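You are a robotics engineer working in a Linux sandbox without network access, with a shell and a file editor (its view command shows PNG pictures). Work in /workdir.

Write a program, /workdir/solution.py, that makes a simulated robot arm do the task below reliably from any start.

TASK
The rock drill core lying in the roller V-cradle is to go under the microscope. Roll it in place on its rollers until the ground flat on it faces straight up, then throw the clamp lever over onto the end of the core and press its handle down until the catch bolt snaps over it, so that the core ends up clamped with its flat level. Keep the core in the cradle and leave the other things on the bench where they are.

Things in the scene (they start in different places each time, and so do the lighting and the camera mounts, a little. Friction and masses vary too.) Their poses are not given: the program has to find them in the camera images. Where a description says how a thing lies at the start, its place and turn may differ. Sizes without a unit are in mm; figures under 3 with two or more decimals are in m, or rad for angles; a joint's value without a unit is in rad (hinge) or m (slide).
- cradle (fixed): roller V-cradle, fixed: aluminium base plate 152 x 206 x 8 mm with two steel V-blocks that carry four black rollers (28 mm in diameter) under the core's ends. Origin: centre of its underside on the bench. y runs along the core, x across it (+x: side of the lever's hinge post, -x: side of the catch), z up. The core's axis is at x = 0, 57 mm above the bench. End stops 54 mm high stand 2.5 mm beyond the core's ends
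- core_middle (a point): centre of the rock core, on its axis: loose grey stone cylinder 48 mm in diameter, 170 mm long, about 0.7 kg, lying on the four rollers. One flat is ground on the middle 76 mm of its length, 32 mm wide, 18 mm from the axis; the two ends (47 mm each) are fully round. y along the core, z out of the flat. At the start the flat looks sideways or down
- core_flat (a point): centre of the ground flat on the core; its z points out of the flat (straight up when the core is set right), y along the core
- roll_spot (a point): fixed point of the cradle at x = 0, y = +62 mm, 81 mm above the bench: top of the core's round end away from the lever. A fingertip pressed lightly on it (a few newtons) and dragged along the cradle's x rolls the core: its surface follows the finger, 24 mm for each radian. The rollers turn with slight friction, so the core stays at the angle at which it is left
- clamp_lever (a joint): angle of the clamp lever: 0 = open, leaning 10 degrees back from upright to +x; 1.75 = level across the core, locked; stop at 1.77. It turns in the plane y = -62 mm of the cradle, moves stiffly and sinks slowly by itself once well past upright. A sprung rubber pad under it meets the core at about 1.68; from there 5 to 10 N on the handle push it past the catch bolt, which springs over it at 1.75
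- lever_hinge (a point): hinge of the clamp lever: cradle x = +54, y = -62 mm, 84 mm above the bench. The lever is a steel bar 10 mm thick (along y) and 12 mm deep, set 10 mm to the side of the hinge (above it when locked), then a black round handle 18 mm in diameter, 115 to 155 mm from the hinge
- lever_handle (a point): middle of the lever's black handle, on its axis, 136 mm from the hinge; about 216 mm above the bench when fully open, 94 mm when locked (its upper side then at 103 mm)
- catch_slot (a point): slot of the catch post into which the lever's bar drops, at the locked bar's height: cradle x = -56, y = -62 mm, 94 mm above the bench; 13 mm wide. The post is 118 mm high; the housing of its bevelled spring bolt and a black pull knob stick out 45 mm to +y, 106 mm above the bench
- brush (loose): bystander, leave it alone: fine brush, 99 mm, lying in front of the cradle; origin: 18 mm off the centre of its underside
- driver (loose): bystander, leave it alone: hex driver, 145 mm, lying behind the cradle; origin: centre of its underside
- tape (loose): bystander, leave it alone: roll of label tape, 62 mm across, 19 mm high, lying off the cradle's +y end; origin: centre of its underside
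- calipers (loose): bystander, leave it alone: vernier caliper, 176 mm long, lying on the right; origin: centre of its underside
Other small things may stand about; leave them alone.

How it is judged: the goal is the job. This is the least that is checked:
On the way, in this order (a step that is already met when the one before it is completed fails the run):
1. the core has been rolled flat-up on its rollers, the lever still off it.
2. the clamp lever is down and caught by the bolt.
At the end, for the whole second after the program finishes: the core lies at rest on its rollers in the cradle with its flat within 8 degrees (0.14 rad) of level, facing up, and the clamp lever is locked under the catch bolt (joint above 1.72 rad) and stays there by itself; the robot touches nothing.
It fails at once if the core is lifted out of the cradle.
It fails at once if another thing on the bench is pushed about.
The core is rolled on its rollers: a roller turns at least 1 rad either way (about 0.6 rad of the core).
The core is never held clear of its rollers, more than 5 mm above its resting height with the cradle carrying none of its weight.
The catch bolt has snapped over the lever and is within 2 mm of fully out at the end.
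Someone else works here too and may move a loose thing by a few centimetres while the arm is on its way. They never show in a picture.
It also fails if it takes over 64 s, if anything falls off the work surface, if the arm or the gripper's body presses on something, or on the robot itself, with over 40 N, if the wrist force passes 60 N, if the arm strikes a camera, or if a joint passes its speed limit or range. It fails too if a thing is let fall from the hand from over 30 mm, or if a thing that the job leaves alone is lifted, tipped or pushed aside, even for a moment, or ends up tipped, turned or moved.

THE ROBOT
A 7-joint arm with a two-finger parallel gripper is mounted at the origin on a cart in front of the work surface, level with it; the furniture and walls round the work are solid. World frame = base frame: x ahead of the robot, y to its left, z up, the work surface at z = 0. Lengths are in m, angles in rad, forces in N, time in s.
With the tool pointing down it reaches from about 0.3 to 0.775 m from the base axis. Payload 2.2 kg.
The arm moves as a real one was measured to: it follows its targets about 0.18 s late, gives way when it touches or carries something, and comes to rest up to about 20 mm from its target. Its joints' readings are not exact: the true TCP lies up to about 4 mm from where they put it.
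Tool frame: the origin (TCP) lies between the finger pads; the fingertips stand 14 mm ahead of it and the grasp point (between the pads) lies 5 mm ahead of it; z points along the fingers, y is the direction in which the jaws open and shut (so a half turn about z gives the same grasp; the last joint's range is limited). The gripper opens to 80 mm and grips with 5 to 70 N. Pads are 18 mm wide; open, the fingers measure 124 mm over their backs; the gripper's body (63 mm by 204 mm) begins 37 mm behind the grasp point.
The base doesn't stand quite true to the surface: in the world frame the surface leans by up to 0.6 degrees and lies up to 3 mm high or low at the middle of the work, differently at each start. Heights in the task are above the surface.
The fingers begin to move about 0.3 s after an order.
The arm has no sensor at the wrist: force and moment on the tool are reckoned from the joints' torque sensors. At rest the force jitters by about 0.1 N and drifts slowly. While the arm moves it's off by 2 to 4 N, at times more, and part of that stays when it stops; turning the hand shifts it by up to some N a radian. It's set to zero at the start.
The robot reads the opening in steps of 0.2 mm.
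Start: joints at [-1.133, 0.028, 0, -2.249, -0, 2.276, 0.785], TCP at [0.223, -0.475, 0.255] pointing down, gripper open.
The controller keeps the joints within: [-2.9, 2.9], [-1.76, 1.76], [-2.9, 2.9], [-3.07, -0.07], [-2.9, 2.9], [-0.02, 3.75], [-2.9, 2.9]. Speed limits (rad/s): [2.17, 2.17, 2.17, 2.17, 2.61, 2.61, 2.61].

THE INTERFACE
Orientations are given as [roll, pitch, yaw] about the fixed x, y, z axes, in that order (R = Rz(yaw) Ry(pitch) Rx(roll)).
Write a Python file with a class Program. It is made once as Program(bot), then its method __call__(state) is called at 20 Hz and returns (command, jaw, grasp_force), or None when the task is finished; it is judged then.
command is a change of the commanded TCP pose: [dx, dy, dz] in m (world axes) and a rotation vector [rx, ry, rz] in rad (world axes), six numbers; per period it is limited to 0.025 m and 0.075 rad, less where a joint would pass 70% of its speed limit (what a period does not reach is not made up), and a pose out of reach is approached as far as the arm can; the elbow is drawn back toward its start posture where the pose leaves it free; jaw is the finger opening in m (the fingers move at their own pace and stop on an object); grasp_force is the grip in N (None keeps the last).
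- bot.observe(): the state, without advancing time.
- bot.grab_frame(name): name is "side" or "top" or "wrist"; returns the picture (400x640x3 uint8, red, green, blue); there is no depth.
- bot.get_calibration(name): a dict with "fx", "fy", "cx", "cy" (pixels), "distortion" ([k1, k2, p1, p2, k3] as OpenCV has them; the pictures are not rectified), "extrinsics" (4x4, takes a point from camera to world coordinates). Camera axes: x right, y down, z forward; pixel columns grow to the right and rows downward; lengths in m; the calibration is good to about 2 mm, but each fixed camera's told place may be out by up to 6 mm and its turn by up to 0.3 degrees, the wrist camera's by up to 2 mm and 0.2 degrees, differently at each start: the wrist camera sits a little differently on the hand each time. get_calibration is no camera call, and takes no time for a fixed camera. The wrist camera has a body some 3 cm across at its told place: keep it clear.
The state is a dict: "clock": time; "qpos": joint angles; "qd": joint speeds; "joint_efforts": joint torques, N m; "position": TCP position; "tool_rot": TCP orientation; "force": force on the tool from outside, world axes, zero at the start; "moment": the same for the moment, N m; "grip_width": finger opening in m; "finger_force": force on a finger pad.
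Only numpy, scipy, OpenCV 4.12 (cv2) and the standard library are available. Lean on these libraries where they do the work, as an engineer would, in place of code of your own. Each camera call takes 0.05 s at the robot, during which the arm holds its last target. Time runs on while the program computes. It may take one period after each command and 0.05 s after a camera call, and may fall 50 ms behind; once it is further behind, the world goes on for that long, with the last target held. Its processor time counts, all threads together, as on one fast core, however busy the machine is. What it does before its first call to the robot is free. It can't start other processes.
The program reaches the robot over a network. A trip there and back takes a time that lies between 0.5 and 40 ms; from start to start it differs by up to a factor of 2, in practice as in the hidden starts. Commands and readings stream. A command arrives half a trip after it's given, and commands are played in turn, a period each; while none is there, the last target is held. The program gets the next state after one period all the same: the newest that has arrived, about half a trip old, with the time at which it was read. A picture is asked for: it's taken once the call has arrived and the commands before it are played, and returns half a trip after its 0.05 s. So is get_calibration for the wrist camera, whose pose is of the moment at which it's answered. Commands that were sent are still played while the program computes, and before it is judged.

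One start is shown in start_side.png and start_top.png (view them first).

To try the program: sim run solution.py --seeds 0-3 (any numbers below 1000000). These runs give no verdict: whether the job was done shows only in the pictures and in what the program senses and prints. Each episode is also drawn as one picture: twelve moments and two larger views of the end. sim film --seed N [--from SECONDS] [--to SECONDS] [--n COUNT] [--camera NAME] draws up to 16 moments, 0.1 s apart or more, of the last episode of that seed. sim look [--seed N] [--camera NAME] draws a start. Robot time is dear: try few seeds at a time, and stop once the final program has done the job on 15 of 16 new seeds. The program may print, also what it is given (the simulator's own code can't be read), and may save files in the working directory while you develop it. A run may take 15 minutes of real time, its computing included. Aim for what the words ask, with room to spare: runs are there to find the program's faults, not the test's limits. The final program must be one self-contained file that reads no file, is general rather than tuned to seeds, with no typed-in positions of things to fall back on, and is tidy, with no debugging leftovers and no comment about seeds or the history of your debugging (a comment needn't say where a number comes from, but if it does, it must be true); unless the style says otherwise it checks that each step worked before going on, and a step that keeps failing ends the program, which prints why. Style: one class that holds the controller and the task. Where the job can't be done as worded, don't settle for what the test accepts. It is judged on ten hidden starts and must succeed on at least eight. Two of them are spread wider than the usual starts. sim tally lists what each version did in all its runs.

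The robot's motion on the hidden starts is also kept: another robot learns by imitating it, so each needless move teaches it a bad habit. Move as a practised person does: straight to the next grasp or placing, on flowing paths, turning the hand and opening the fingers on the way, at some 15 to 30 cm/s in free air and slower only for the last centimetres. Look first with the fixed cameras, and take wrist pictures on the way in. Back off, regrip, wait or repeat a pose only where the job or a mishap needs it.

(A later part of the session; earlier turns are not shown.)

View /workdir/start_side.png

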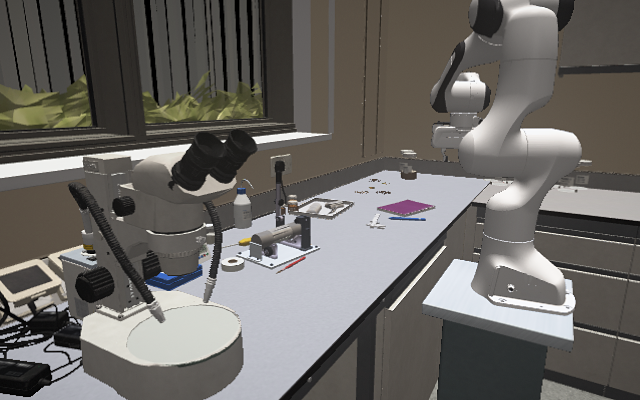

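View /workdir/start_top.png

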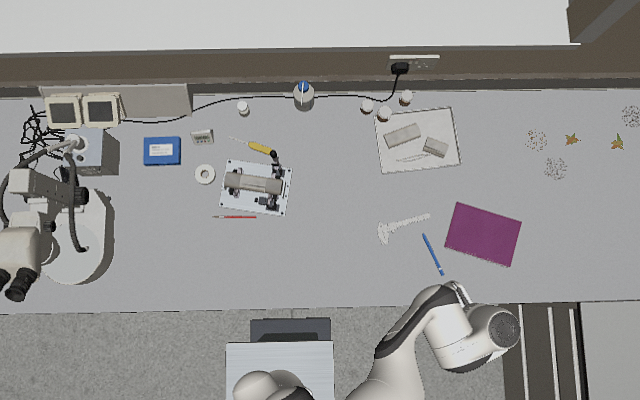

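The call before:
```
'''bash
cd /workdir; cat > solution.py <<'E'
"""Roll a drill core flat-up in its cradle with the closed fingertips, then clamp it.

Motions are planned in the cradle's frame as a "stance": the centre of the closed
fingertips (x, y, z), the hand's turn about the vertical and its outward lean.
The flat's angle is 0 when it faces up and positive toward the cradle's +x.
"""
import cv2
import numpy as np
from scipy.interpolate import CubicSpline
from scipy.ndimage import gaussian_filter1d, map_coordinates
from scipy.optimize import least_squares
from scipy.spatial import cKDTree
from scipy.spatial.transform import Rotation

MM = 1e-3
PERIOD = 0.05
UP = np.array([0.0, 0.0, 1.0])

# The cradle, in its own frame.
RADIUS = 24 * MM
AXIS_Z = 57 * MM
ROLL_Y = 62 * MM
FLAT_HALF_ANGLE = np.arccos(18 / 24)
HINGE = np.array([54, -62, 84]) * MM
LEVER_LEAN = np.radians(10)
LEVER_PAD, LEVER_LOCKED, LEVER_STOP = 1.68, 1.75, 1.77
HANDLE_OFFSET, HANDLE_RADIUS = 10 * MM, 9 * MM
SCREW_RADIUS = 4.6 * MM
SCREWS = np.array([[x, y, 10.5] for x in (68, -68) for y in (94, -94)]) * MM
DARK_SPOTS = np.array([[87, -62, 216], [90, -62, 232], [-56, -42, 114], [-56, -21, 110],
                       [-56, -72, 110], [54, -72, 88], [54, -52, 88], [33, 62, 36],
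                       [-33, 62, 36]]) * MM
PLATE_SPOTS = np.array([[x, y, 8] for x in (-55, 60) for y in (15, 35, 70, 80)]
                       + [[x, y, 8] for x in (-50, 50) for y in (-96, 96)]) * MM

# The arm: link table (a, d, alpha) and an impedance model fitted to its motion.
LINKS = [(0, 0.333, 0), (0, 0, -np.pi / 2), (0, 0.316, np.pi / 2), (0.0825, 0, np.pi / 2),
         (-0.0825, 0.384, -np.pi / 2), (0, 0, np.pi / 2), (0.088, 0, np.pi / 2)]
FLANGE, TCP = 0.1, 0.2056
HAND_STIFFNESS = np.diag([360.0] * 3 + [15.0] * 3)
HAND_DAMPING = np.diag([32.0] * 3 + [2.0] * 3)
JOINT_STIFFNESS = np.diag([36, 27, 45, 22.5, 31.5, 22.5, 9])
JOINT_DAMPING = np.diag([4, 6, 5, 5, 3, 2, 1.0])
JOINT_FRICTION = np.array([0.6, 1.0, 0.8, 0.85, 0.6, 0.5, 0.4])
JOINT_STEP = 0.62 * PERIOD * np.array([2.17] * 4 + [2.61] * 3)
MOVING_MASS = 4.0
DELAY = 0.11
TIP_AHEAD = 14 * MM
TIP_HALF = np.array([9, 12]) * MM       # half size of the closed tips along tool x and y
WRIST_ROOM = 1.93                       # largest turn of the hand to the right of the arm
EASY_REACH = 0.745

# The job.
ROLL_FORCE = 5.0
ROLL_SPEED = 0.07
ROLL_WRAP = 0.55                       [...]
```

```bash
cd /workdir/dev; cat > off.py <<'E'
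# offline test of paths and tracking on the fitted arm model (perception stubbed)
from arm import *
import sys,copy;sys.path.insert(0,'..')
import solution as S
X=np.load('arm.npy');Q0=np.array([-1.1331,.0278,0,-2.2525,0,2.2766,.7854])
class World:
    def __init__(s,cr,th,fs=1,w=.012,trip=.02,rng=None):
        s.cr=np.array(cr,float);s.F=S.Program.frame(cr);s.th=th;s.q=Q0.copy();s.v=np.zeros(7);s.lam=np.zeros(7);s.t=0;s.qt=Q0.copy();s.buf=[(-1,Q0.copy()),(0,Q0.copy())]
        s.p=fk(Q0,.2056)[0];s.R=toolR(Q0);s.f=X[7:14]*fs;s.w=w;s.trip=trip;s.log=[];s.fc=np.zeros(3);s.sp=None;s.i=0;s.clip=0;s.bias=X[14:21]*(1 if rng is None else rng.normal(size=7)*.7)
    def observe(s): return dict(clock=s.t,qpos=s.q.copy(),qd=s.v.copy(),position=fk(s.q,.2056)[0],tool_rot=Rot.from_matrix(toolR(s.q)).as_euler('xyz'),force=s.fc.copy())
    def get_calibration(s,n): return dict(extrinsics=pose(s.observe()))
    def grab_frame(s,n):
        s.adv(s.trip);s.pth=s.th;s.adv(.05)
    def cmd(s,c):
        s.p=s.p+c[:3];s.R=Rot.from_rotvec(c[3:]).as_matrix()@s.R;q=ik(s.qt,s.p,s.R,3)
        s.clip=max(s.clip,np.max(abs(q-s.qt)/(.035*np.array([2.17]*4+[2.61]*3))));s.buf=s.buf[-12:]+[(s.t,s.qt),(s.t+.0499,q)];s.qt=q;s.adv(.05)
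    def adv(s,T):
        dt=.005;M,K,D=mats(s.q,X);tb=[b[0] for b in s.buf];qb=np.array([b[1] for b in s.buf])
        for _ in range(round(T/dt)):
            u=np.array([np.interp(s.t-X[4],tb,qb[:,j]) for j in range(7)])
            p,J=fk(s.q,.2196);c=np.linalg.solve(s.F,np.r_[p,1])[:3];A=M+dt*D;s.fc=np.zeros(3)
            un=np.clip(c[0],-s.w,s.w);r=np.array([c[0]-un,0,c[2]-.057]);pen=.024-np.linalg.norm(r)
            if pen>0 and .03<c[1]<.09:
                n=s.F[:3,:3]@r/np.linalg.norm(r);s.fc=n*pen*2e4;jn=n@J[:3];A=A+dt*300*np.outer(jn,jn);ss=un+.024*np.arctan2(r[0],r[2])
                if s.sp is not None:s.th+=(ss-s.sp)/.024
                s.sp=ss
            else:s.sp=None
            s.v=stepv(A,np.linalg.inv(A),M@s.v+dt*(K@(u-s.q)+s.bias+J[:3].T@s.fc),s.f*dt,s.lam);s.q=s.q+s.v*dt;s.t+=dt
        s.log.append((s.t,c,s.F[:3,:3].T@toolR(s.q),s.q.copy(),s.v.copy(),np.linalg.norm(s.fc),s.th,np.linalg.norm(J[:3]@s.v)))
class P(S.Program):
    def find_cradle(s): s.cradle=s.bot.cr.copy()
    def refine_cradle(s): s.search=.008
    def measure_flat(s):
        a=np.angle(np.exp(1j*s.bot.pth));return a if abs(a)<1.9 else None
    def lever_is_locked(s): return True
def box(lo,hi,n): return np.stack(np.meshgrid(*[np.linspace(a,b,k) for a,b,k in zip(lo,hi,n)]),-1).reshape(-1,3)/1000
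BODY=np.vstack([box((-32,-102,-46),(32,102,-130),(7,21,8)),box((20,-35,-78),(100,0,-110),(8,4,4))]);FING=np.vstack([box((-9,-14,0),(9,14,-18),(3,3,3)),box((-10,-22,-25),(10,22,-46),(3,3,3))])
al,bk=S.Program.lever_axes(0);LEV=np.array([S.HINGE+r*al+.01*bk for r in np.linspace(0,.15,30)]);POST=box((-68,-76,100),(-44,-17,118),(4,8,3))
def run(cr,th,verbose=False,**k):
    w=World(cr,th,**k);p=P(w);ph=[];err=[]
    while (r:=p(w.observe())) is not None:
        e=(p.expected()[:3]-p.tip(pose(p.state)))*1000;nm=p.job.gi_yieldfrom.__name__;w.cmd(r[0]);ph.append((len(w.log)-1,nm,e))
        if verbose:l=w.log[-1];print(f'{w.t:.2f} {nm[:8]:8}',(l[1]*1000).round(1),e.round(1),f'F{l[5]:.1f} th{np.degrees(l[6]):.1f} v{l[7]:.3f}',(r[0][:3]*1000).round(1))
    cl=1;cp=1;pushed=False
    for i,nm,e in ph:
        l=w.log[i];B=BODY@l[2].T+l[1];Fg=FING@l[2].T+l[1]
        if nm=='throw_lever' and abs(l[1][1]+.062)<.01:pushed=True
        if not pushed:cl=min(cl,np.linalg.norm(np.vstack([B,Fg])[:,None]-LEV,axis=2).min()-.009)
        cp=min(cp,np.linalg.norm(np.vstack([B,Fg])[:,None]-POST,axis=2).min())
    Q=np.array([l[3] for l in w.log])
    print(cr,f'T{w.t:.1f} th{np.degrees(np.angle(np.exp(1j*w.th))):.1f} lever{cl*1000:.0f} post{cp*1000:.0f} q7max{Q[:,6].max():.2f} q4max{Q[:,3].max():.2f} clip{w.clip:.2f} vmax{max(l[7] for l in w.log):.2f} F{max(l[5] for l in w.log):.1f}')
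if __name__=='__main__':
    run([.54,-.187,0,-.344],1.13,True)
E
python off.py
```

```text
[ 0.5447 -0.1871  0.     -0.3413] 0.018798351287841797
mov [ 0.5405 -0.196  -0.002  -0.3682] None 0 0 0.010050296783447266
mov [ 0.5381 -0.194   0.0015 -0.3653] 42.6 2.743935857176386 1.7599434694006515 0.006939411163330078
a [ 0.5365 -0.1924  0.0037 -0.3626] 42.3 2.774061123063934 1.4263366352397735 0.004736900329589844
b [ 0.5378 -0.1891  0.0025 -0.3623] 44.6 2.833925377081398 1.9993240646338184 0.004350423812866211
c [ 0.538  -0.1878  0.0025 -0.3605] 45.0 2.837461195452493 1.9975516894216017 0.0043828487396240234
d [ 0.5382 -0.1872  0.0022 -0.3609] 45.3 2.819863855954307 1.9796440506602548 0.004559993743896484
e [ 0.5379 -0.1881  0.0028 -0.3601] 44.2 2.838135871596716 1.9995096530202563 0.00464940071105957
f [ 0.538  -0.188   0.0028 -0.3598] 44.5 2.8352321442440536 1.9993289797782097 0.0049822330474853516
g [ 0.5381 -0.1905  0.0028 -0.3598] 42.3 2.822704983557311 1.8965370248865492 0.0044062137603759766
h [ 0.5381 -0.1905  0.0028 -0.3598] None 2.822704983557311 1.8965370248865492 0.0017197132110595703
```

```text
0.05 approach [-202.7 -377.6  238.9] [0. 0. 0.] F0.0 th64.7 v0.007 [ 2.8 13.3  1. ]
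0.10 approach [-202.8 -377.4  238.6] [ 0.1 -0.1  0.2] F0.0 th64.7 v0.012 [1.5 4.2 0.2]
0.15 approach [-203.2 -376.7  237.8] [ 0.2 -0.2  0.6] F0.0 th64.7 v0.037 [1.4 5.1 0.5]
0.20 approach [-203.4 -374.9  236.2] [0.6 1.  1.5] F0.0 th64.7 v0.059 [2.1 6.5 0.7]
0.25 approach [-203.5 -372.   234.5] [0.9 1.8 3.2] F0.0 th64.7 v0.079 [2.4 7.3 1.1]
0.30 approach [-203.4 -367.9  233. ] [1.  2.5 5. ] F0.0 th64.7 v0.098 [2.8 8.  1.3]
0.35 approach [-203.1 -362.6  232. ] [0.9 3.  6.5] F0.0 th64.7 v0.119 [3.2 8.7 1.4]
0.40 approach [-202.6 -356.3  231.6] [0.8 3.4 7.6] F0.0 th64.7 v0.140 [3.6 9.3 1.3]
0.45 approach [-202.  -348.8  232. ] [0.5 3.6 7.9] F0.0 th64.7 v0.160 [3.9 9.8 1. ]
0.50 approach [-201.2 -340.5  233. ] [0.1 3.6 7.6] F0.0 th64.7 v0.179 [ 4.2 10.3  0.7]
0.55 approach [-200.4 -331.3  234.4] [-0.2  3.4  6.6] F0.0 th64.7 v0.194 [ 4.4 10.6  0.3]
0.60 approach [-199.7 -321.5  236. ] [-0.5  3.3  5.2] F0.0 th64.7 v0.210 [ 4.6 10.8 -0.1]
0.65 approach [-198.8 -310.8  237.6] [-0.6  3.1  3.5] F0.0 th64.7 v0.225 [ 5.  11.1 -0.4]
0.70 approach [-197.9 -299.4  238.9] [-0.7  2.7  1.8] F0.0 th64.7 v0.236 [ 5.3 11.2 -0.7]
0.75 approach [-197.  -287.5  239.9] [-0.7  2.2  0.4] F0.0 th64.7 v0.245 [ 5.6 11.3 -0.9]
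0.80 approach [-196.  -275.1  240.4] [-0.6  1.8 -0.8] F0.0 th64.7 v0.252 [ 6.  11.4 -1.1]
0.85 approach [-195.  -262.4  240.5] [-0.2  1.4 -1.5] F0.0 th64.7 v0.259 [ 6.4 11.4 -1.2]
0.90 approach [-193.8 -249.4  240.1] [ 0.2  1.  -1.9] F0.0 th64.7 v0.264 [ 6.8 11.4 -1.2]
0.95 approach [-192.4 -236.2  239.4] [ 0.7  0.8 -2. ] F0.0 th64.7 v0.269 [ 7.2 11.3 -1.3]
1.00 approach [-190.8 -222.8  238.5] [ 1.1  0.6 -1.9] F0.0 th64.7 v0.274 [ 7.6 11.3 -1.4]
1.05 approach [-188.9 -209.2  237.3] [ 1.6  0.5 -1.6] F0.0 th64.7 v0.277 [ 8.  11.1 -1.4]
1.17 approach [-182.9 -176.5  234.3] [ 2.4  0.4 -0.8] F0.0 th64.7 v0.264 [13.9 17.6 -2.7]
1.22 approach [-180.7 -164.8  233.2] [ 2.9  0.7 -0.7] F0.0 th64.7 v0.210 [14.3 17.  -3. ]
1.27 approach [-178.6 -154.8  232.2] [ 3.8  3.1 -0.8] F0.0 th64.7 v0.213 [11.6 12.6 -2.7]
1.32 approach [-175.4 -143.7  231.1] [ 5.2  6.8 -1.3] F0.0 th64.7 v0.259 [14.6  8.9 -7.7]
1.37 approach [-171.1 -130.5  229.7] [ 5.7  9.2 -1.6] F0.0 th64.7 v0.300 [12.  10.3 -3.7]
1.42 approach [-166.3 -115.7  228.3] [ 5.6  9.2 -2.1] F0.0 th64.7 v0.326 [16.   7.1 -0.2]
1.47 approach [-161.2 -100.1  226.1] [ 5.3  7.6 -2.5] F0.0 th64.7 v0.334 [11.5  9.1 -3.5]
1.52 approach [-156.2  -84.5  223.1] [ 5.2  5.  -2.3] F0.0 th64.7 v0.330 [11.4  8.1 -3.6]
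1.57 approach [-150.5  -69.3  220.3] [ 5.4  2.2 -1.6] F0.0 th64.7 v0.326 [10.4  4.9 -3.8]
1.62 approach [-144.   -54.8  217.5] [ 5.3 -0.6 -1.3] F0.0 th64.7 v0.316 [11.7  6.2 -4. ]
1.67 approach [-137.1  -41.6  214.8] [ 4.8 -3.1 -1.3] F0.0 th64.7 v0.284 [11.7  5.5 -4.4]
1.72 approach [-129.9  -30.2  212. ] [ 4.3 -4.7 -1.6] F0.0 th64.7 v0.266 [11.9  4.8 -4.7]
1.77 approach [-122.1  -20.2  209.1] [ 3.9 -5.  -2. ] F0.0 th64.7 v0.255 [11.7  4.3 -5.1]
1.89 approach [-101.8    0.   200.5] [ 2.7 -3.5 -2.9] F0.0 th64.7 v0.237 [18.2  7.1 -8.6]
1.94 approach [-94.1   6.6 196.2] [ 2.4 -2.9 -3. ] F0.0 th64.7 v0.197 [17.7  6.1 -8.8]
1.99 approach [-87.1  11.5 191.9] [ 3.3 -0.9 -2.9] F0.0 th64.7 v0.195 [11.4  3.4 -5.8]
2.04 approach [-78.9  16.2 187.5] [ 4.7  2.  -2.9] F0.0 th64.7 v0.231 [10.1  2.9 -5.4]
2.09 approach [-69.3  22.4 182.6] [ 4.9  4.  -3. ] F0.0 th64.7 v0.265 [ 9.   2.5 -5.4]
2.21 approach [-46.3  42.4 169. ] [ 1.4  0.2 -1.8] F0.0 th64.7 v0.270 [ 12.9  -0.8 -11.8]
2.26 approach [-38.8  50.4 163. ] [-0.3 -4.1 -0.8] F0.0 th64.7 v0.221 [ 4.1 -0.3 -5.1]
2.31 approach [-32.2  55.8 157.3] [-0.2 -7.3  0.2] F0.0 th64.7 v0.194 [ 2.8 -0.8 -4.6]
2.36 approach [-25.6  59.2 151.6] [-0.  -8.8  0.8] F0.0 th64.7 v0.180 [ 1.5 -0.6 -4.5]
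2.41 approach [-19.6  61.3 145.7] [-0.8 -8.8  1.6] F0.0 th64.7 v0.164 [-0.1 -0.3 -4.3]
2.46 approach [-14.5  62.3 139.8] [-1.7 -8.3  2.4] F0.0 th64.7 v0.148 [-0.8 -0.4 -0.9]
2.58 level_co [ -7.1  61.6 126.5] [-5.7 -6.1  8.4] F0.0 th64.7 v0.100 [ 7.5 -0.5 -0.7]
2.63 level_co [ -5.8  60.9 122.4] [-6.5 -4.9 11.5] F0.0 th64.7 v0.072 [ 3.2 -0.3 -4. ]
2.68 level_co [ -4.1  60.2 119.8] [-6.4 -3.5 13.4] F0.0 th64.7 v0.060 [ 3.2 -0.4 -3.8]
2.73 level_co [ -1.5  59.8 118.4] [-5.1 -1.9 11.6] F0.0 th64.7 v0.062 [ 3.5 -0.4 -3.5]
2.78 level_co [  1.5  59.8 117.4] [-4.1 -0.5  8.2] F0.0 th64.7 v0.064 [ 3.2 -0.4 -3.3]
2.83 level_co [  4.5  60.2 116.3] [-3.3  0.3  4.6] F0.0 th64.7 v0.068 [ 2.7 -0.5 -4.4]
2.88 level_co [  7.7  61.  114.9] [-2.5  0.5  1.3] F0.0 th64.7 v0.074 [ 2.1 -0.6 -4.4]
2.93 level_co [ 10.7  62.1 112.9] [-1.9  0.1 -1.5] F0.0 th64.7 v0.079 [ 1.4 -0.6 -4.2]
2.98 level_co [ 13.6  63.2 110.2] [-1.5 -0.7 -3.6] F0.0 th64.7 v0.084 [ 0.6 -0.6 -3.9]
3.03 level_co [ 16.   64.1 106.8] [-1.1 -1.5 -4.7] F0.0 th64.7 v0.088 [-0.3 -0.5 -3.4]
3.08 level_co [ 17.9  64.8 102.9] [-0.6 -2.3 -4.9] F0.0 th64.7 v0.092 [-1.2 -0.2 -2.9]
3.13 level_co [19.4 65.1 98.5] [-0.3 -2.9 -4.3] F0.0 th64.7 v0.093 [-2.4  0.2 -2.2]
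3.18 level_co [20.4 65.1 94. ] [-0.1 -3.1 -3. ] F0.0 th64.7 v0.091 [-10.4   2.4  -2.3]
3.23 level_co [20.7 64.8 89.5] [-0.1 -3.1 -1.4] F0.0 th64.7 v0.087 [-0.2 -0.2  0.3]
3.28 level_co [20.1 64.1 85.4] [-0.3 -2.7  0.4] F0.0 th64.7 v0.080 [ 2.3 -1.2 -0.4]
3.33 level_co [19.2 63.4 81.9] [ 0.3 -2.1  4. ] F0.0 th64.7 v0.064 [-1.1  0.3 -2.2]
3.38 level_co [18.9 62.7 79.6] [ 0.7 -1.3  5.6] F7.0 th65.3 v0.034 [-0.7  0.4 -1.9]
3.43 level_co [20.1 62.2 79.5] [ 0.4 -0.7  5.7] F1.3 th68.2 v0.015 [-0.7  0.4 -1.5]
3.48 level_co [20.4 61.7 79.4] [-1.2 -0.2  4.2] F1.3 th68.9 v0.008 [-0.9  0.5 -1. ]
3.53 level_co [20.5 61.5 79.3] [-1.7  0.3  3.1] F2.0 th69.2 v0.002 [-0.9  0.5 -0.6]
3.58 level_co [20.5 61.5 79.3] [-2.   0.5  2.3] F2.6 th69.2 v0.000 [-1.1  0.5 -0.1]
3.63 level_co [20.4 61.5 79.3] [-2.2  0.5  1.7] F3.0 th69.2 v0.000 [-1.4  0.4  0.3]
3.68 level_co [20.4 61.5 79.3] [-2.3  0.5  1.3] F3.3 th69.2 v0.000 [-1.4  0.4  0.2]
3.73 level_co [20.4 61.5 79.3] [-2.3  0.5  1. ] F3.7 th69.1 v0.000 [-0.2  0.1  0.1]
3.78 level_co [20.4 61.5 79.3] [-2.3  0.5  1. ] F4.0 th69.1 v0.000 [-9.5  3.5  4.6]
3.83 level_co [20.4 61.5 79.3] [-2.3  0.5  1. ] F4.2 th69.1 v0.002 [-5.3  2.2  1.3]
3.88 level_co [20.1 61.6 79.3] [-3.3  0.5  1.2] F6.0 th68.5 v0.013 [-5.8  1.9  0.3]
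3.93 level_co [19.1 61.7 79.6] [-5.2  0.4  1.5] F6.4 th65.8 v0.035 [-4.3  1.6  0. ]
3.98 level_co [16.8 61.9 80.2] [-7.3  0.2  1.3] F6.6 th60.1 v0.064 [-4.6  1.6  0. ]
4.03 level_co [12.8 61.9 80.7] [-8.4  0.1  0.7] F5.6 th50.5 v0.098 [-4.4  1.5  0. ]
4.15 level_co [-0.7 62.  80.7] [-4.7  0.1  0.3] F6.0 th18.1 v0.111 [-5.4  2.   0. ]
4.20 level_co [-5.9 61.9 80.7] [-2.2  0.   0.3] F5.4 th5.8 v0.093 [ 4.7 -2.3 -1.1]
4.25 level_co [-10.2  61.8  80.7] [-0.3  0.2  0.3] F5.4 th-4.6 v0.081 [ 1.8 -0.9 -0.5]
4.30 level_co [-13.7  61.6  80.7] [2.3 0.2 0.3] F4.8 th-13.0 v0.057 [ 9.5 -3.3  9.1]
4.35 level_co [-16.1  61.3  80.4] [5.  0.4 0.3] F4.6 th-18.7 v0.031 [-0.3 -0.1  2.6]
4.40 level_co [-16.5  61.1  80.5] [7.  0.8 0.7] F2.4 th-19.7 v0.008 [ 0.2 -0.1  2.3]
4.45 level_co [-16.2  61.   80.7] [7.3 0.9 0.8] F0.0 th-19.1 v0.007 [ 0.  -0.1  2. ]
4.50 level_co [-15.9  61.   81. ] [7. 1. 1.] F0.0 th-19.1 v0.012 [-0.  -0.   2.3]
4.55 level_co [-15.4  61.1  81.6] [6.6 1.  1.3] F0.0 th-19.1 v0.018 [-0.  -0.   2.8]
4.60 level_co [-14.8  61.3  82.4] [6.2 0.8 1.7] F0.0 th-19.1 v0.024 [-0.  -0.1  3.5]
4.65 level_co [-14.3  61.5  83.6] [5.6 0.7 2.2] F0.0 th-19.1 v0.030 [-0.1 -0.1  4.2]
4.70 level_co [-13.8  61.5  85.3] [5.  0.5 2.8] F0.0 th-19.1 v0.040 [ 0.1 -0.1  2.9]
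4.82 level_co [-12.9  61.3  91.6] [4.3 0.6 2.5] F0.0 th-19.1 v0.063 [  0.6   0.7 -24. ]
4.87 level_co [-12.4  61.2  94.6] [4.9 0.7 1.1] F0.0 th-19.1 v0.053 [15.9 -3.6 17.6]
4.92 level_co [-12.6  60.8  95.9] [ 5.5  0.8 -0.2] F0.0 th-19.1 v0.013 [ 2.2 -1.1 17.5]
4.97 level_co [-12.1  60.9  96.1] [ 8.1  1.3 -4.6] F0.0 th-19.1 v0.044 [  1.9  -0.2 -23.9]
5.02 level_co [-9.2 61.6 98. ] [ 7.9  1.1 -6.1] F0.0 th-19.1 v0.102 [  0.9  -0.1 -16.1]
5.07 level_co [ -5.3  62.6 100.8] [  4.8   0.3 -10.2] F0.0 th-19.1 v0.081 [-1.4  0.2 -1.9]
5.12 level_co [ -2.5  63.4 101.4] [  0.9  -0.7 -14.8] F0.0 th-19.1 v0.048 [-2.   0.2 -1.6]
5.17 level_co [-1.4 64.1 98.8] [ -1.7  -1.5 -16.6] F0.0 th-19.1 v0.078 [-1.9  0.1 -1.3]
5.22 level_co [-1.7 64.4 94.2] [ -2.6  -2.1 -15. ] F0.0 th-19.1 v0.107 [-1.7  0.1 -0.8]
5.27 level_co [-3.  64.4 88.8] [ -2.2  -2.4 -11.3] F0.0 th-19.1 v0.116 [-1.6  0.1 -0.1]
5.32 level_co [-4.7 64.1 83.4] [-0.8 -2.4 -6.4] F0.0 th-19.1 v0.109 [-1.6  0.1  0.6]
5.37 level_co [-5.2 64.  80. ] [ 0.9 -2.1 -1.5] F20.0 th-18.1 v0.043 [-1.3  0.1  0.7]
5.42 level_co [-3.6 63.8 80.9] [ 1.  -2.   1.1] F2.6 th-14.2 v0.013 [ 0.  -0.2  0. ]
5.47 level_co [-3.5 63.8 80.9] [-0.5 -1.8  0.1] F2.2 th-14.0 v0.002 [ 8.8 -3.  -4.3]
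5.52 level_co [-3.5 63.8 80.9] [-0.5 -1.8  0.1] F2.7 th-14.1 v0.000 [ 3.3 -1.6 -0.4]
5.57 level_co [-3.2 63.7 80.8] [ 0.5 -1.8  0.1] F3.5 th-13.3 v0.020 [ 1.4 -0.6  0.1]
5.62 level_co [-1.6 63.4 80.8] [ 1.8 -1.7  0.2] F3.7 th-9.6 v0.043 [ 1.8 -0.7  0.1]
5.67 level_co [ 0.8 63.1 80.8] [ 1.9 -1.4  0.2] F3.8 th-3.9 v0.053 [ 0.5 -0.1  0.2]
5.72 level_co [ 3.4 62.9 80.8] [ 1.  -1.1  0.2] F4.1 th2.5 v0.054 [-0.6  0.4  0.4]
5.84 level_co [ 8.8 62.5 80.8] [-2.6 -0.6  0.2] F4.7 th15.4 v0.030 [-6.2  1.5 15.9]
5.89 level_co [10.  62.5 80.8] [-4.4 -0.5  0.3] F4.6 th18.3 v0.018 [-2.4  0.6  2.6]
5.94 level_co [10.4 62.5 80.9] [-5.6 -0.5  0.3] F1.3 th19.1 v0.004 [-2.   0.6  2.2]
5.99 level_co [10.5 62.5 81.1] [-5.9 -0.5  0.3] F0.0 th19.2 v0.006 [-1.4  0.4  2. ]
6.04 level_co [10.5 62.4 81.5] [-6.  -0.5  0.5] F0.0 th19.2 v0.011 [-1.2  0.3  2.3]
6.09 level_co [10.3 62.2 82.2] [-6.  -0.4  0.8] F0.0 th19.2 v0.019 [-1.1  0.3  2.8]
6.14 level_co [ 9.8 62.  83.2] [-5.7 -0.2  1.1] F0.0 th19.2 v0.028 [-1.   0.3  3.4]
6.19 level_co [ 9.2 61.7 84.6] [-5.3  0.1  1.5] F0.0 th19.2 v0.037 [-0.8  0.3  4. ]
6.24 level_co [ 8.5 61.4 86.6] [-4.6  0.4  1.8] F0.0 th19.2 v0.048 [-0.4  0.2  2.7]
6.36 level_co [ 7.1 61.2 93.6] [-3.   0.7  0.7] F0.0 th19.2 v0.067 [ -4.9   2.5 -23.4]
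6.41 level_co [ 6.7 61.1 96.7] [-2.6  0.8 -0.9] F0.0 th19.2 v0.055 [14.1 -4.6 18.9]
6.46 level_co [ 5.7 60.8 98.1] [-2.3  0.9 -2.3] F0.0 th19.2 v0.033 [14.  -4.5 19. ]
6.51 level_co [ 4.6 60.9 97.5] [-1.4  1.2 -7. ] F0.0 th19.2 v0.001 [ -5.6   2.8 -23.2]
6.56 level_co [ 5.9 61.  98.6] [-0.5  1.1 -7.5] F0.0 th19.2 v0.076 [ -5.    2.4 -20.4]
6.61 level_co [  8.5  61.1 100.8] [ -2.2   1.  -10.7] F0.0 th19.2 v0.039 [-1.5  0.5 -1.9]
6.66 level_co [  8.8  60.9 100.6] [ -4.6   0.9 -14.7] F0.0 th19.2 v0.041 [-2.   0.7 -1.6]
6.71 level_co [ 7.7 60.9 97.7] [ -4.8   1.1 -15.8] F0.0 th19.2 v0.084 [-1.3  0.5 -1.3]
6.76 level_co [ 6.2 61.1 93.2] [ -3.6   1.1 -13.9] F0.0 th19.2 v0.104 [-1.1  0.4 -0.8]
6.81 level_co [ 4.5 61.6 88.2] [ -2.    0.8 -10.3] F0.0 th19.2 v0.106 [-1.2  0.3 -0.1]
6.86 level_co [ 2.9 62.1 83.4] [-0.3  0.3 -5.9] F0.0 th19.2 v0.097 [-1.4  0.2  0.5]
6.91 level_co [ 2.2 62.7 80.1] [ 1.3 -0.2 -1.6] F18.8 th19.6 v0.032 [-1.3  0.   0.7]
6.96 level_co [ 3.1 63.  80.7] [ 1.7 -0.8  1. ] F6.7 th22.0 v0.008 [ 0.2 -0.3  0. ]
7.01 level_co [ 3.2 63.  80.8] [ 0.9 -1.   0.3] F4.6 th22.1 v0.000 [-9.8  3.1  3.5]
7.06 level_co [ 3.2 63.  80.8] [ 0.8 -1.   0.2] F4.6 th22.1 v0.000 [-3.5  1.5  0.4]
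7.11 level_co [ 3.  63.1 80.8] [-0.2 -1.   0.2] F4.9 th21.6 v0.013 [-1.4  0.3 -0.1]
7.16 level_co [ 1.9 63.3 80.7] [-1.7 -1.1  0.2] F5.2 th18.9 v0.035 [-2.1  0.6 -0. ]
7.21 level_co [-0.2 63.3 80.7] [-2.1 -1.3  0.3] F5.1 th14.0 v0.048 [-1.   0.1 -0.1]
7.26 level_co [-2.7 63.3 80.8] [-1.7 -1.3  0.3] F4.8 th7.9 v0.053 [ 0.1 -0.4 -0.3]
7.38 level_co [-8.6 62.9 80.8] [ 1.7 -1.1  0.2] F4.3 th-6.0 v0.038 [10.9 -4.   8.7]
7.43 level_co [-10.2  62.8  80.8] [ 3.9 -0.9  0.2] F4.0 th-9.9 v0.025 [-0.6 -0.1  2.6]
7.48 level_co [-10.6  62.8  81. ] [ 5.4 -0.8  0.3] F0.0 th-10.9 v0.004 [-0.2 -0.2  2.2]
7.53 level_co [-10.5  62.7  81.2] [ 5.7 -0.8  0.2] F0.0 th-10.9 v0.006 [-0.2 -0.2  1.9]
7.58 level_co [-10.3  62.6  81.5] [ 5.6 -0.7  0.5] F0.0 th-10.9 v0.013 [-0.2 -0.2  2.3]
7.63 level_co [-10.   62.2  82.2] [ 5.4 -0.5  0.8] F0.0 th-10.9 v0.022 [-0.1 -0.1  2.8]
7.68 level_co [-9.5 61.7 83.3] [ 5.1 -0.2  1.1] F0.0 th-10.9 v0.030 [-0.1  0.   3.4]
7.73 level_co [-9.  60.9 84.7] [4.6 0.4 1.4] F0.0 th-10.9 v0.037 [-0.1  0.1  4. ]
7.78 level_co [-8.6 60.2 86.5] [4.1 1.1 1.8] F0.0 th-10.9 v0.046 [0.2 0.2 2.7]
7.90 level_co [-7.8 59.1 93.1] [3.3 2.7 1. ] F0.0 th-10.9 v0.063 [ -1.2   1.6 -23.9]
7.95 level_co [-7.4 58.9 96.1] [ 3.5  2.9 -0.4] F0.0 th-10.9 v0.051 [13.  -3.5 19.8]
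8.00 level_co [-7.8 58.6 97.3] [ 3.7  3.1 -1.7] F0.0 th-10.9 v0.019 [11.1 -3.  21.1]
8.05 level_co [-7.9 58.6 97.2] [ 5.3  3.4 -6.2] F0.0 th-10.9 v0.026 [ -2.4   1.7 -23.8]
8.10 level_co [-5.2 58.9 99.2] [ 5.5  3.4 -7.3] F0.0 th-10.9 v0.116 [ -2.2   1.8 -22.2]
8.15 level_co [ -0.6  59.9 102.7] [  2.5   3.  -11.4] F0.0 th-10.9 v0.097 [-1.5  0.6 -1.9]
8.20 level_co [  2.1  61.  103.9] [ -2.    2.  -16.8] F0.0 th-10.9 v0.038 [-2.4  0.6 -1.6]
8.25 level_co [  2.3  62.  101.3] [ -4.5   0.9 -19.2] F0.0 th-10.9 v0.087 [-2.1  0.4 -1.3]
8.30 level_co [ 0.7 62.9 96.4] [ -4.5  -0.1 -17.5] F0.0 th-10.9 v0.122 [-1.6  0.1 -0.8]
8.35 level_co [-1.5 63.6 90.6] [ -2.8  -1.  -13.4] F0.0 th-10.9 v0.126 [-1.3 -0.  -0.1]
8.40 level_co [-3.6 64.  84.9] [-0.5 -1.7 -8.2] F0.0 th-10.9 v0.114 [-1.3 -0.1  0.5]
8.45 level_co [-5.2 64.3 80.3] [ 1.5 -2.1 -3. ] F14.9 th-11.0 v0.036 [-1.2 -0.2  0.7]
8.50 level_co [-3.7 64.3 80.7] [ 2.9 -2.3  1. ] F6.9 th-7.3 v0.028 [ 9.8 -3.6 -4.2]
8.55 level_co [-3.3 64.3 80.9] [ 1.3 -2.3  0.3] F1.9 th-6.4 v0.001 [-0.8  0.3  0.3]
8.60 level_co [-3.  64.3 80.8] [ 2.  -2.3  0.1] F3.0 th-5.6 v0.021 [ 1.  -0.6  0. ]
8.65 level_co [-1.5 64.2 80.8] [ 2.5 -2.3  0.2] F3.4 th-2.2 v0.033 [ 0.8 -0.5  0.1]
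8.70 level_co [ 0.2 64.2 80.8] [ 1.9 -2.2  0.2] F3.7 th1.9 v0.036 [-4.7  0.5 15.8]
8.75 level_co [ 1.9 64.1 80.8] [ 0.9 -2.2  0.2] F3.6 th6.1 v0.033 [-1.8  0.2  2.6]
8.80 level_co [ 3.  63.9 81. ] [-0.7 -2.   0.2] F0.0 th8.4 v0.007 [-1.7  0.3  2.2]
8.85 level_co [ 3.1 63.8 81.3] [-1.6 -1.9  0.2] F0.0 th8.4 v0.008 [-1.2  0.2  2. ]
8.90 level_co [ 3.3 63.7 81.8] [-1.7 -1.8  0.4] F0.0 th8.4 v0.016 [-0.9  0.   2.2]
8.95 level_co [ 3.7 63.5 82.7] [-2.  -1.7  0.5] F0.0 th8.4 v0.024 [-0.9  0.   2.7]
9.00 level_co [ 4.  63.  83.9] [-2.3 -1.4  0.6] F0.0 th8.4 v0.033 [-0.8  0.1  3.2]
9.05 level_co [ 4.3 62.3 85.6] [-2.6 -0.9  0.7] F0.0 th8.4 v0.041 [-0.7  0.2  3.9]
9.10 level_co [ 4.7 61.5 87.7] [-3.  -0.2  0.8] F0.0 th8.4 v0.051 [-0.5  0.3  2.6]
9.22 level_co [ 5.4 60.  94.7] [-3.7  1.5 -0.5] F0.0 th8.4 v0.064 [ -2.5   2.1 -23.8]
9.27 level_co [ 5.6 59.5 97.6] [-3.9  2.1 -2. ] F0.0 th8.4 v0.051 [12.9 -4.  19.8]
9.32 level_co [ 5.1 59.1 98.8] [-4.   2.6 -3.2] F0.0 th8.4 v0.022 [12.7 -3.7 20.1]
9.37 level_co [ 4.4 59.2 98.3] [-3.3  2.9 -7.7] F0.0 th8.4 v0.004 [ -5.5   2.9 -23.2]
9.42 level_co [ 5.7 59.3 99.5] [-2.7  2.8 -8.3] F0.0 th8.4 v0.076 [ -5.5   3.  -22. ]
9.47 level_co [  8.2  59.6 101.9] [ -4.3   2.7 -11.6] F0.0 th8.4 v0.041 [-1.7  0.7 -1.9]
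9.52 level_co [  8.5  60.  101.7] [ -6.6   2.3 -15.8] F0.0 th8.4 v0.042 [-2.1  0.8 -1.6]
9.57 level_co [ 7.3 60.6 98.7] [ -6.7   1.9 -16.9] F0.0 th8.4 v0.088 [-1.5  0.5 -1.3]
9.62 level_co [ 5.6 61.4 94.1] [ -5.4   1.4 -14.9] F0.0 th8.4 v0.111 [-1.2  0.3 -0.8]
9.67 level_co [ 3.6 62.3 88.9] [ -3.6   0.5 -11.1] F0.0 th8.4 v0.114 [-1.4  0.1 -0.1]
9.72 level_co [ 1.6 63.1 83.8] [-1.6 -0.4 -6.6] F0.0 th8.4 v0.103 [-1.5 -0.   0.5]
9.77 level_co [ 0.3 63.6 80. ] [ 0.4 -1.1 -2. ] F19.2 th8.5 v0.030 [-1.3 -0.1  0.7]
9.82 level_co [ 1.4 63.9 80.6] [ 1.3 -1.7  1.1] F7.1 th11.0 v0.011 [-9.1  2.6  3.5]
9.87 level_co [ 1.4 63.9 80.8] [ 0.4 -1.9  0.3] F4.2 th11.2 v0.001 [-1.3  0.2 -0.1]
9.92 level_co [ 1.2 64.  80.8] [-0.6 -1.9  0.2] F4.9 th10.6 v0.012 [-1.4  0.3 -0. ]
9.97 level_co [ 0.2 63.9 80.7] [-1.5 -2.   0.2] F5.1 th8.2 v0.030 [-1.3  0.2 -0. ]
10.02 level_co [-1.5 63.7 80.8] [-1.5 -1.9  0.3] F4.8 th4.1 v0.039 [-0.4 -0.1 -0.2]
10.14 level_co [-6.2 62.8 80.8] [ 0.8 -1.1  0.2] F4.4 th-7.0 v0.035 [10.  -3.4  8.9]
10.19 level_co [-7.7 62.5 80.8] [ 2.7 -0.8  0.3] F4.1 th-10.6 v0.026 [-0.7  0.   2.6]
10.24 level_co [-8.1 62.4 81. ] [ 4.2 -0.5  0.3] F0.0 th-11.7 v0.005 [-0.3 -0.   2.2]
10.29 level_co [-8.  62.4 81.2] [ 4.5 -0.4  0.2] F0.0 th-11.7 v0.007 [-0.3 -0.1  1.9]
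10.34 level_co [-7.8 62.3 81.7] [ 4.4 -0.4  0.4] F0.0 th-11.7 v0.014 [-0.3 -0.1  2.2]
10.39 level_co [-7.5 62.1 82.4] [ 4.2 -0.3  0.6] F0.0 th-11.7 v0.022 [-0.2 -0.1  2.7]
10.44 level_co [-7.  61.6 83.5] [ 3.8 -0.   0.8] F0.0 th-11.7 v0.029 [-0.2  0.   3.3]
10.49 level_co [-6.6 61.1 85. ] [3.3 0.4 1.1] F0.0 th-11.7 v0.037 [-0.2  0.1  4. ]
10.54 level_co [-6.2 60.5 87. ] [2.9 1.  1.4] F0.0 th-11.7 v0.046 [0.  0.2 2.7]
10.66 level_co [-5.4 59.5 93.6] [2.1 2.2 0.5] F0.0 th-11.7 v0.063 [ -2.1   1.9 -23.8]
10.71 level_co [-5.1 59.3 96.6] [ 2.1  2.5 -0.9] F0.0 th-11.7 v0.052 [13.  -3.9 19.8]
10.76 level_co [-5.3 59.  97.8] [ 1.9  2.7 -2.2] F0.0 th-11.7 v0.014 [12.6 -3.7 20.1]
10.81 level_co [-5.4 59.  97.7] [ 2.8  3.  -6.8] F0.0 th-11.7 v0.016 [ -4.1   2.4 -23.5]
10.86 level_co [-3.3 59.2 99.3] [ 2.9  3.  -7.7] F0.0 th-11.7 v0.098 [ -3.9   2.4 -21.5]
10.91 level_co [  0.5  59.8 102.3] [  0.5   2.7 -11.4] F0.0 th-11.7 v0.077 [-1.5  0.6 -1.9]
10.96 level_co [  2.3  60.5 103. ] [ -3.3   2.1 -16.3] F0.0 th-11.7 v0.031 [-2.3  0.7 -1.6]
11.01 level_co [  1.5  61.3 100.2] [ -4.8   1.4 -18.2] F0.0 th-11.7 v0.092 [-1.8  0.5 -1.3]
11.06 level_co [-0.4 62.1 95.4] [ -3.7   0.7 -16.4] F0.0 th-11.7 v0.115 [-1.2  0.2 -0.8]
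11.11 level_co [-2.3 63.  89.9] [ -1.9  -0.2 -12.4] F0.0 th-11.7 v0.117 [-1.2 -0.  -0.1]
11.16 level_co [-4.2 63.7 84.6] [ 0.1 -1.1 -7.5] F0.0 th-11.7 v0.107 [-1.4 -0.1  0.6]
11.21 level_co [-5.6 64.1 80.2] [ 1.9 -1.7 -2.7] F15.2 th-11.8 v0.035 [-1.2 -0.2  0.7]
11.26 level_co [-4.2 64.4 80.6] [ 3.1 -2.2  1. ] F7.6 th-8.4 v0.023 [ 9.8 -3.6 -4.2]
11.31 level_co [-3.9 64.3 80.8] [ 1.6 -2.4  0.3] F3.2 th-7.6 v0.000 [-0.3  0.   0.2]
11.36 level_co [-3.6 64.3 80.8] [ 2.4 -2.3  0.2] F3.0 th-7.0 v0.017 [ 1.1 -0.6  0. ]
11.41 level_co [-2.4 64.3 80.8] [ 3.1 -2.3  0.2] F3.5 th-4.2 v0.029 [ 1.  -0.6  0. ]
11.46 level_co [-0.9 64.2 80.8] [ 2.7 -2.3  0.2] F3.8 th-0.5 v0.033 [-0.1 -0.1  0.3]
11.58 level_co [ 2.8 63.7 80.8] [ 0.6 -1.9  0.2] F3.9 th8.3 v0.025 [-4.8  0.6 15.6]
11.63 level_co [ 3.8 63.5 80.8] [-0.8 -1.6  0.2] F3.9 th10.8 v0.016 [-2.   0.4  2.6]
11.68 level_co [ 4.2 63.4 81. ] [-1.8 -1.4  0.3] F0.7 th11.6 v0.003 [-1.6  0.3  2.2]
11.73 level_co [ 4.3 63.4 81.2] [-2.1 -1.4  0.3] F0.0 th11.7 v0.008 [-1.1  0.1  2. ]
11.78 level_co [ 4.5 63.3 81.7] [-2.2 -1.4  0.5] F0.0 th11.7 v0.015 [-0.9  0.1  2.3]
11.83 level_co [ 4.7 63.  82.6] [-2.4 -1.3  0.6] F0.0 th11.7 v0.024 [-0.9  0.1  2.7]
11.88 level_co [ 4.8 62.5 83.9] [-2.5 -1.   0.7] F0.0 th11.7 v0.033 [-0.8  0.2  3.2]
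11.93 level_co [ 5.  62.  85.6] [-2.7 -0.5  0.7] F0.0 th11.7 v0.041 [-0.7  0.2  3.9]
11.98 level_co [ 5.1 61.5 87.8] [-2.9  0.1  0.8] F0.0 th11.7 v0.049 [-0.5  0.3  2.5]
12.10 level_co [ 4.9 60.6 94.7] [-2.9  1.1 -0.6] F0.0 th11.7 v0.063 [ -2.5   2.  -23.8]
12.15 level_co [ 4.8 60.2 97.7] [-2.7  1.5 -2. ] F0.0 th11.7 v0.050 [13.  -4.2 19.7]
12.20 level_co [ 4.1 59.8 98.8] [-2.5  1.9 -3.3] F0.0 th11.7 v0.025 [12.9 -4.  19.8]
12.25 level_co [ 3.3 59.9 98.2] [-1.6  2.2 -7.7] F0.0 th11.7 v0.004 [ -5.3   2.8 -23.2]
12.30 level_co [ 4.7 60.  99.5] [-0.9  2.1 -8.3] F0.0 th11.7 v0.076 [ -5.1   2.7 -21.6]
12.35 level_co [  7.2  60.2 101.8] [ -2.5   2.  -11.5] F0.0 th11.7 v0.042 [-1.5  0.6 -1.9]
12.40 level_co [  7.6  60.3 101.7] [ -4.9   1.8 -15.7] F0.0 th11.7 v0.041 [-2.   0.7 -1.6]
12.45 level_co [ 6.5 60.6 98.7] [ -5.1   1.7 -16.8] F0.0 th11.7 v0.087 [-1.4  0.5 -1.3]
12.50 level_co [ 4.9 61.2 94.1] [ -3.9   1.4 -14.9] F0.0 th11.7 v0.108 [-1.1  0.3 -0.8]
12.55 level_co [ 3.1 61.9 88.9] [ -2.2   0.8 -11.1] F0.0 th11.7 v0.110 [-1.3  0.2 -0.1]
12.60 level_co [ 1.4 62.6 83.9] [-0.5  0.  -6.6] F0.0 th11.7 v0.100 [-1.4  0.1  0.5]
12.65 level_co [ 0.3 63.1 80.2] [ 1.2 -0.6 -2.1] F17.0 th11.8 v0.030 [-1.3 -0.1  0.7]
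12.70 level_co [ 1.4 63.5 80.6] [ 2.  -1.2  1. ] F7.7 th14.3 v0.011 [-9.3  2.8  3.6]
12.75 level_co [ 1.4 63.5 80.8] [ 1.  -1.5  0.3] F4.5 th14.5 v0.000 [-2.1  0.6  0.1]
12.80 level_co [ 1.3 63.5 80.8] [-0.  -1.5  0.2] F4.7 th14.1 v0.011 [-1.4  0.3 -0.1]
12.85 level_co [ 0.3 63.6 80.7] [-1.2 -1.5  0.2] F5.0 th11.7 v0.030 [-1.6  0.4 -0. ]
12.90 level_co [-1.4 63.4 80.8] [-1.4 -1.6  0.3] F4.9 th7.6 v0.040 [-0.7 -0.  -0.1]
13.02 level_co [-6.5 62.7 80.8] [ 0.6 -1.   0.2] F4.4 th-4.4 v0.039 [10.7 -3.8  8.6]
13.07 level_co [-8.2 62.4 80.8] [ 2.7 -0.7  0.3] F4.1 th-8.6 v0.030 [-0.7 -0.   2.6]
13.12 level_co [-8.8 62.3 81. ] [ 4.4 -0.4  0.3] F0.0 th-10.0 v0.006 [-0.2 -0.1  2.2]
13.17 level_co [-8.7 62.2 81.3] [ 4.8 -0.3  0.2] F0.0 th-10.0 v0.007 [-0.2 -0.1  1.9]
13.22 level_co [-8.5 62.1 81.7] [ 4.7 -0.2  0.3] F0.0 th-10.0 v0.013 [-0.2 -0.1  2.2]
13.27 level_co [-8.1 61.9 82.5] [ 4.4 -0.1  0.6] F0.0 th-10.0 v0.021 [-0.2 -0.1  2.7]
13.32 level_co [-7.7 61.5 83.5] [4.1 0.1 0.8] F0.0 th-10.0 v0.028 [-0.2  0.   3.3]
13.37 level_co [-7.3 61.  85. ] [3.7 0.6 1.1] F0.0 th-10.0 v0.036 [-0.1  0.1  4. ]
13.42 level_co [-7.  60.4 86.9] [3.3 1.1 1.5] F0.0 th-10.0 v0.045 [0.1 0.2 2.7]
Stopped: the flat does not come level
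[0.54, -0.187, 0, -0.344] T13.5 th-10.0 lever23 post47 q7max2.73 q4max-2.03 clip0.92 vmax0.33 F20.0
```

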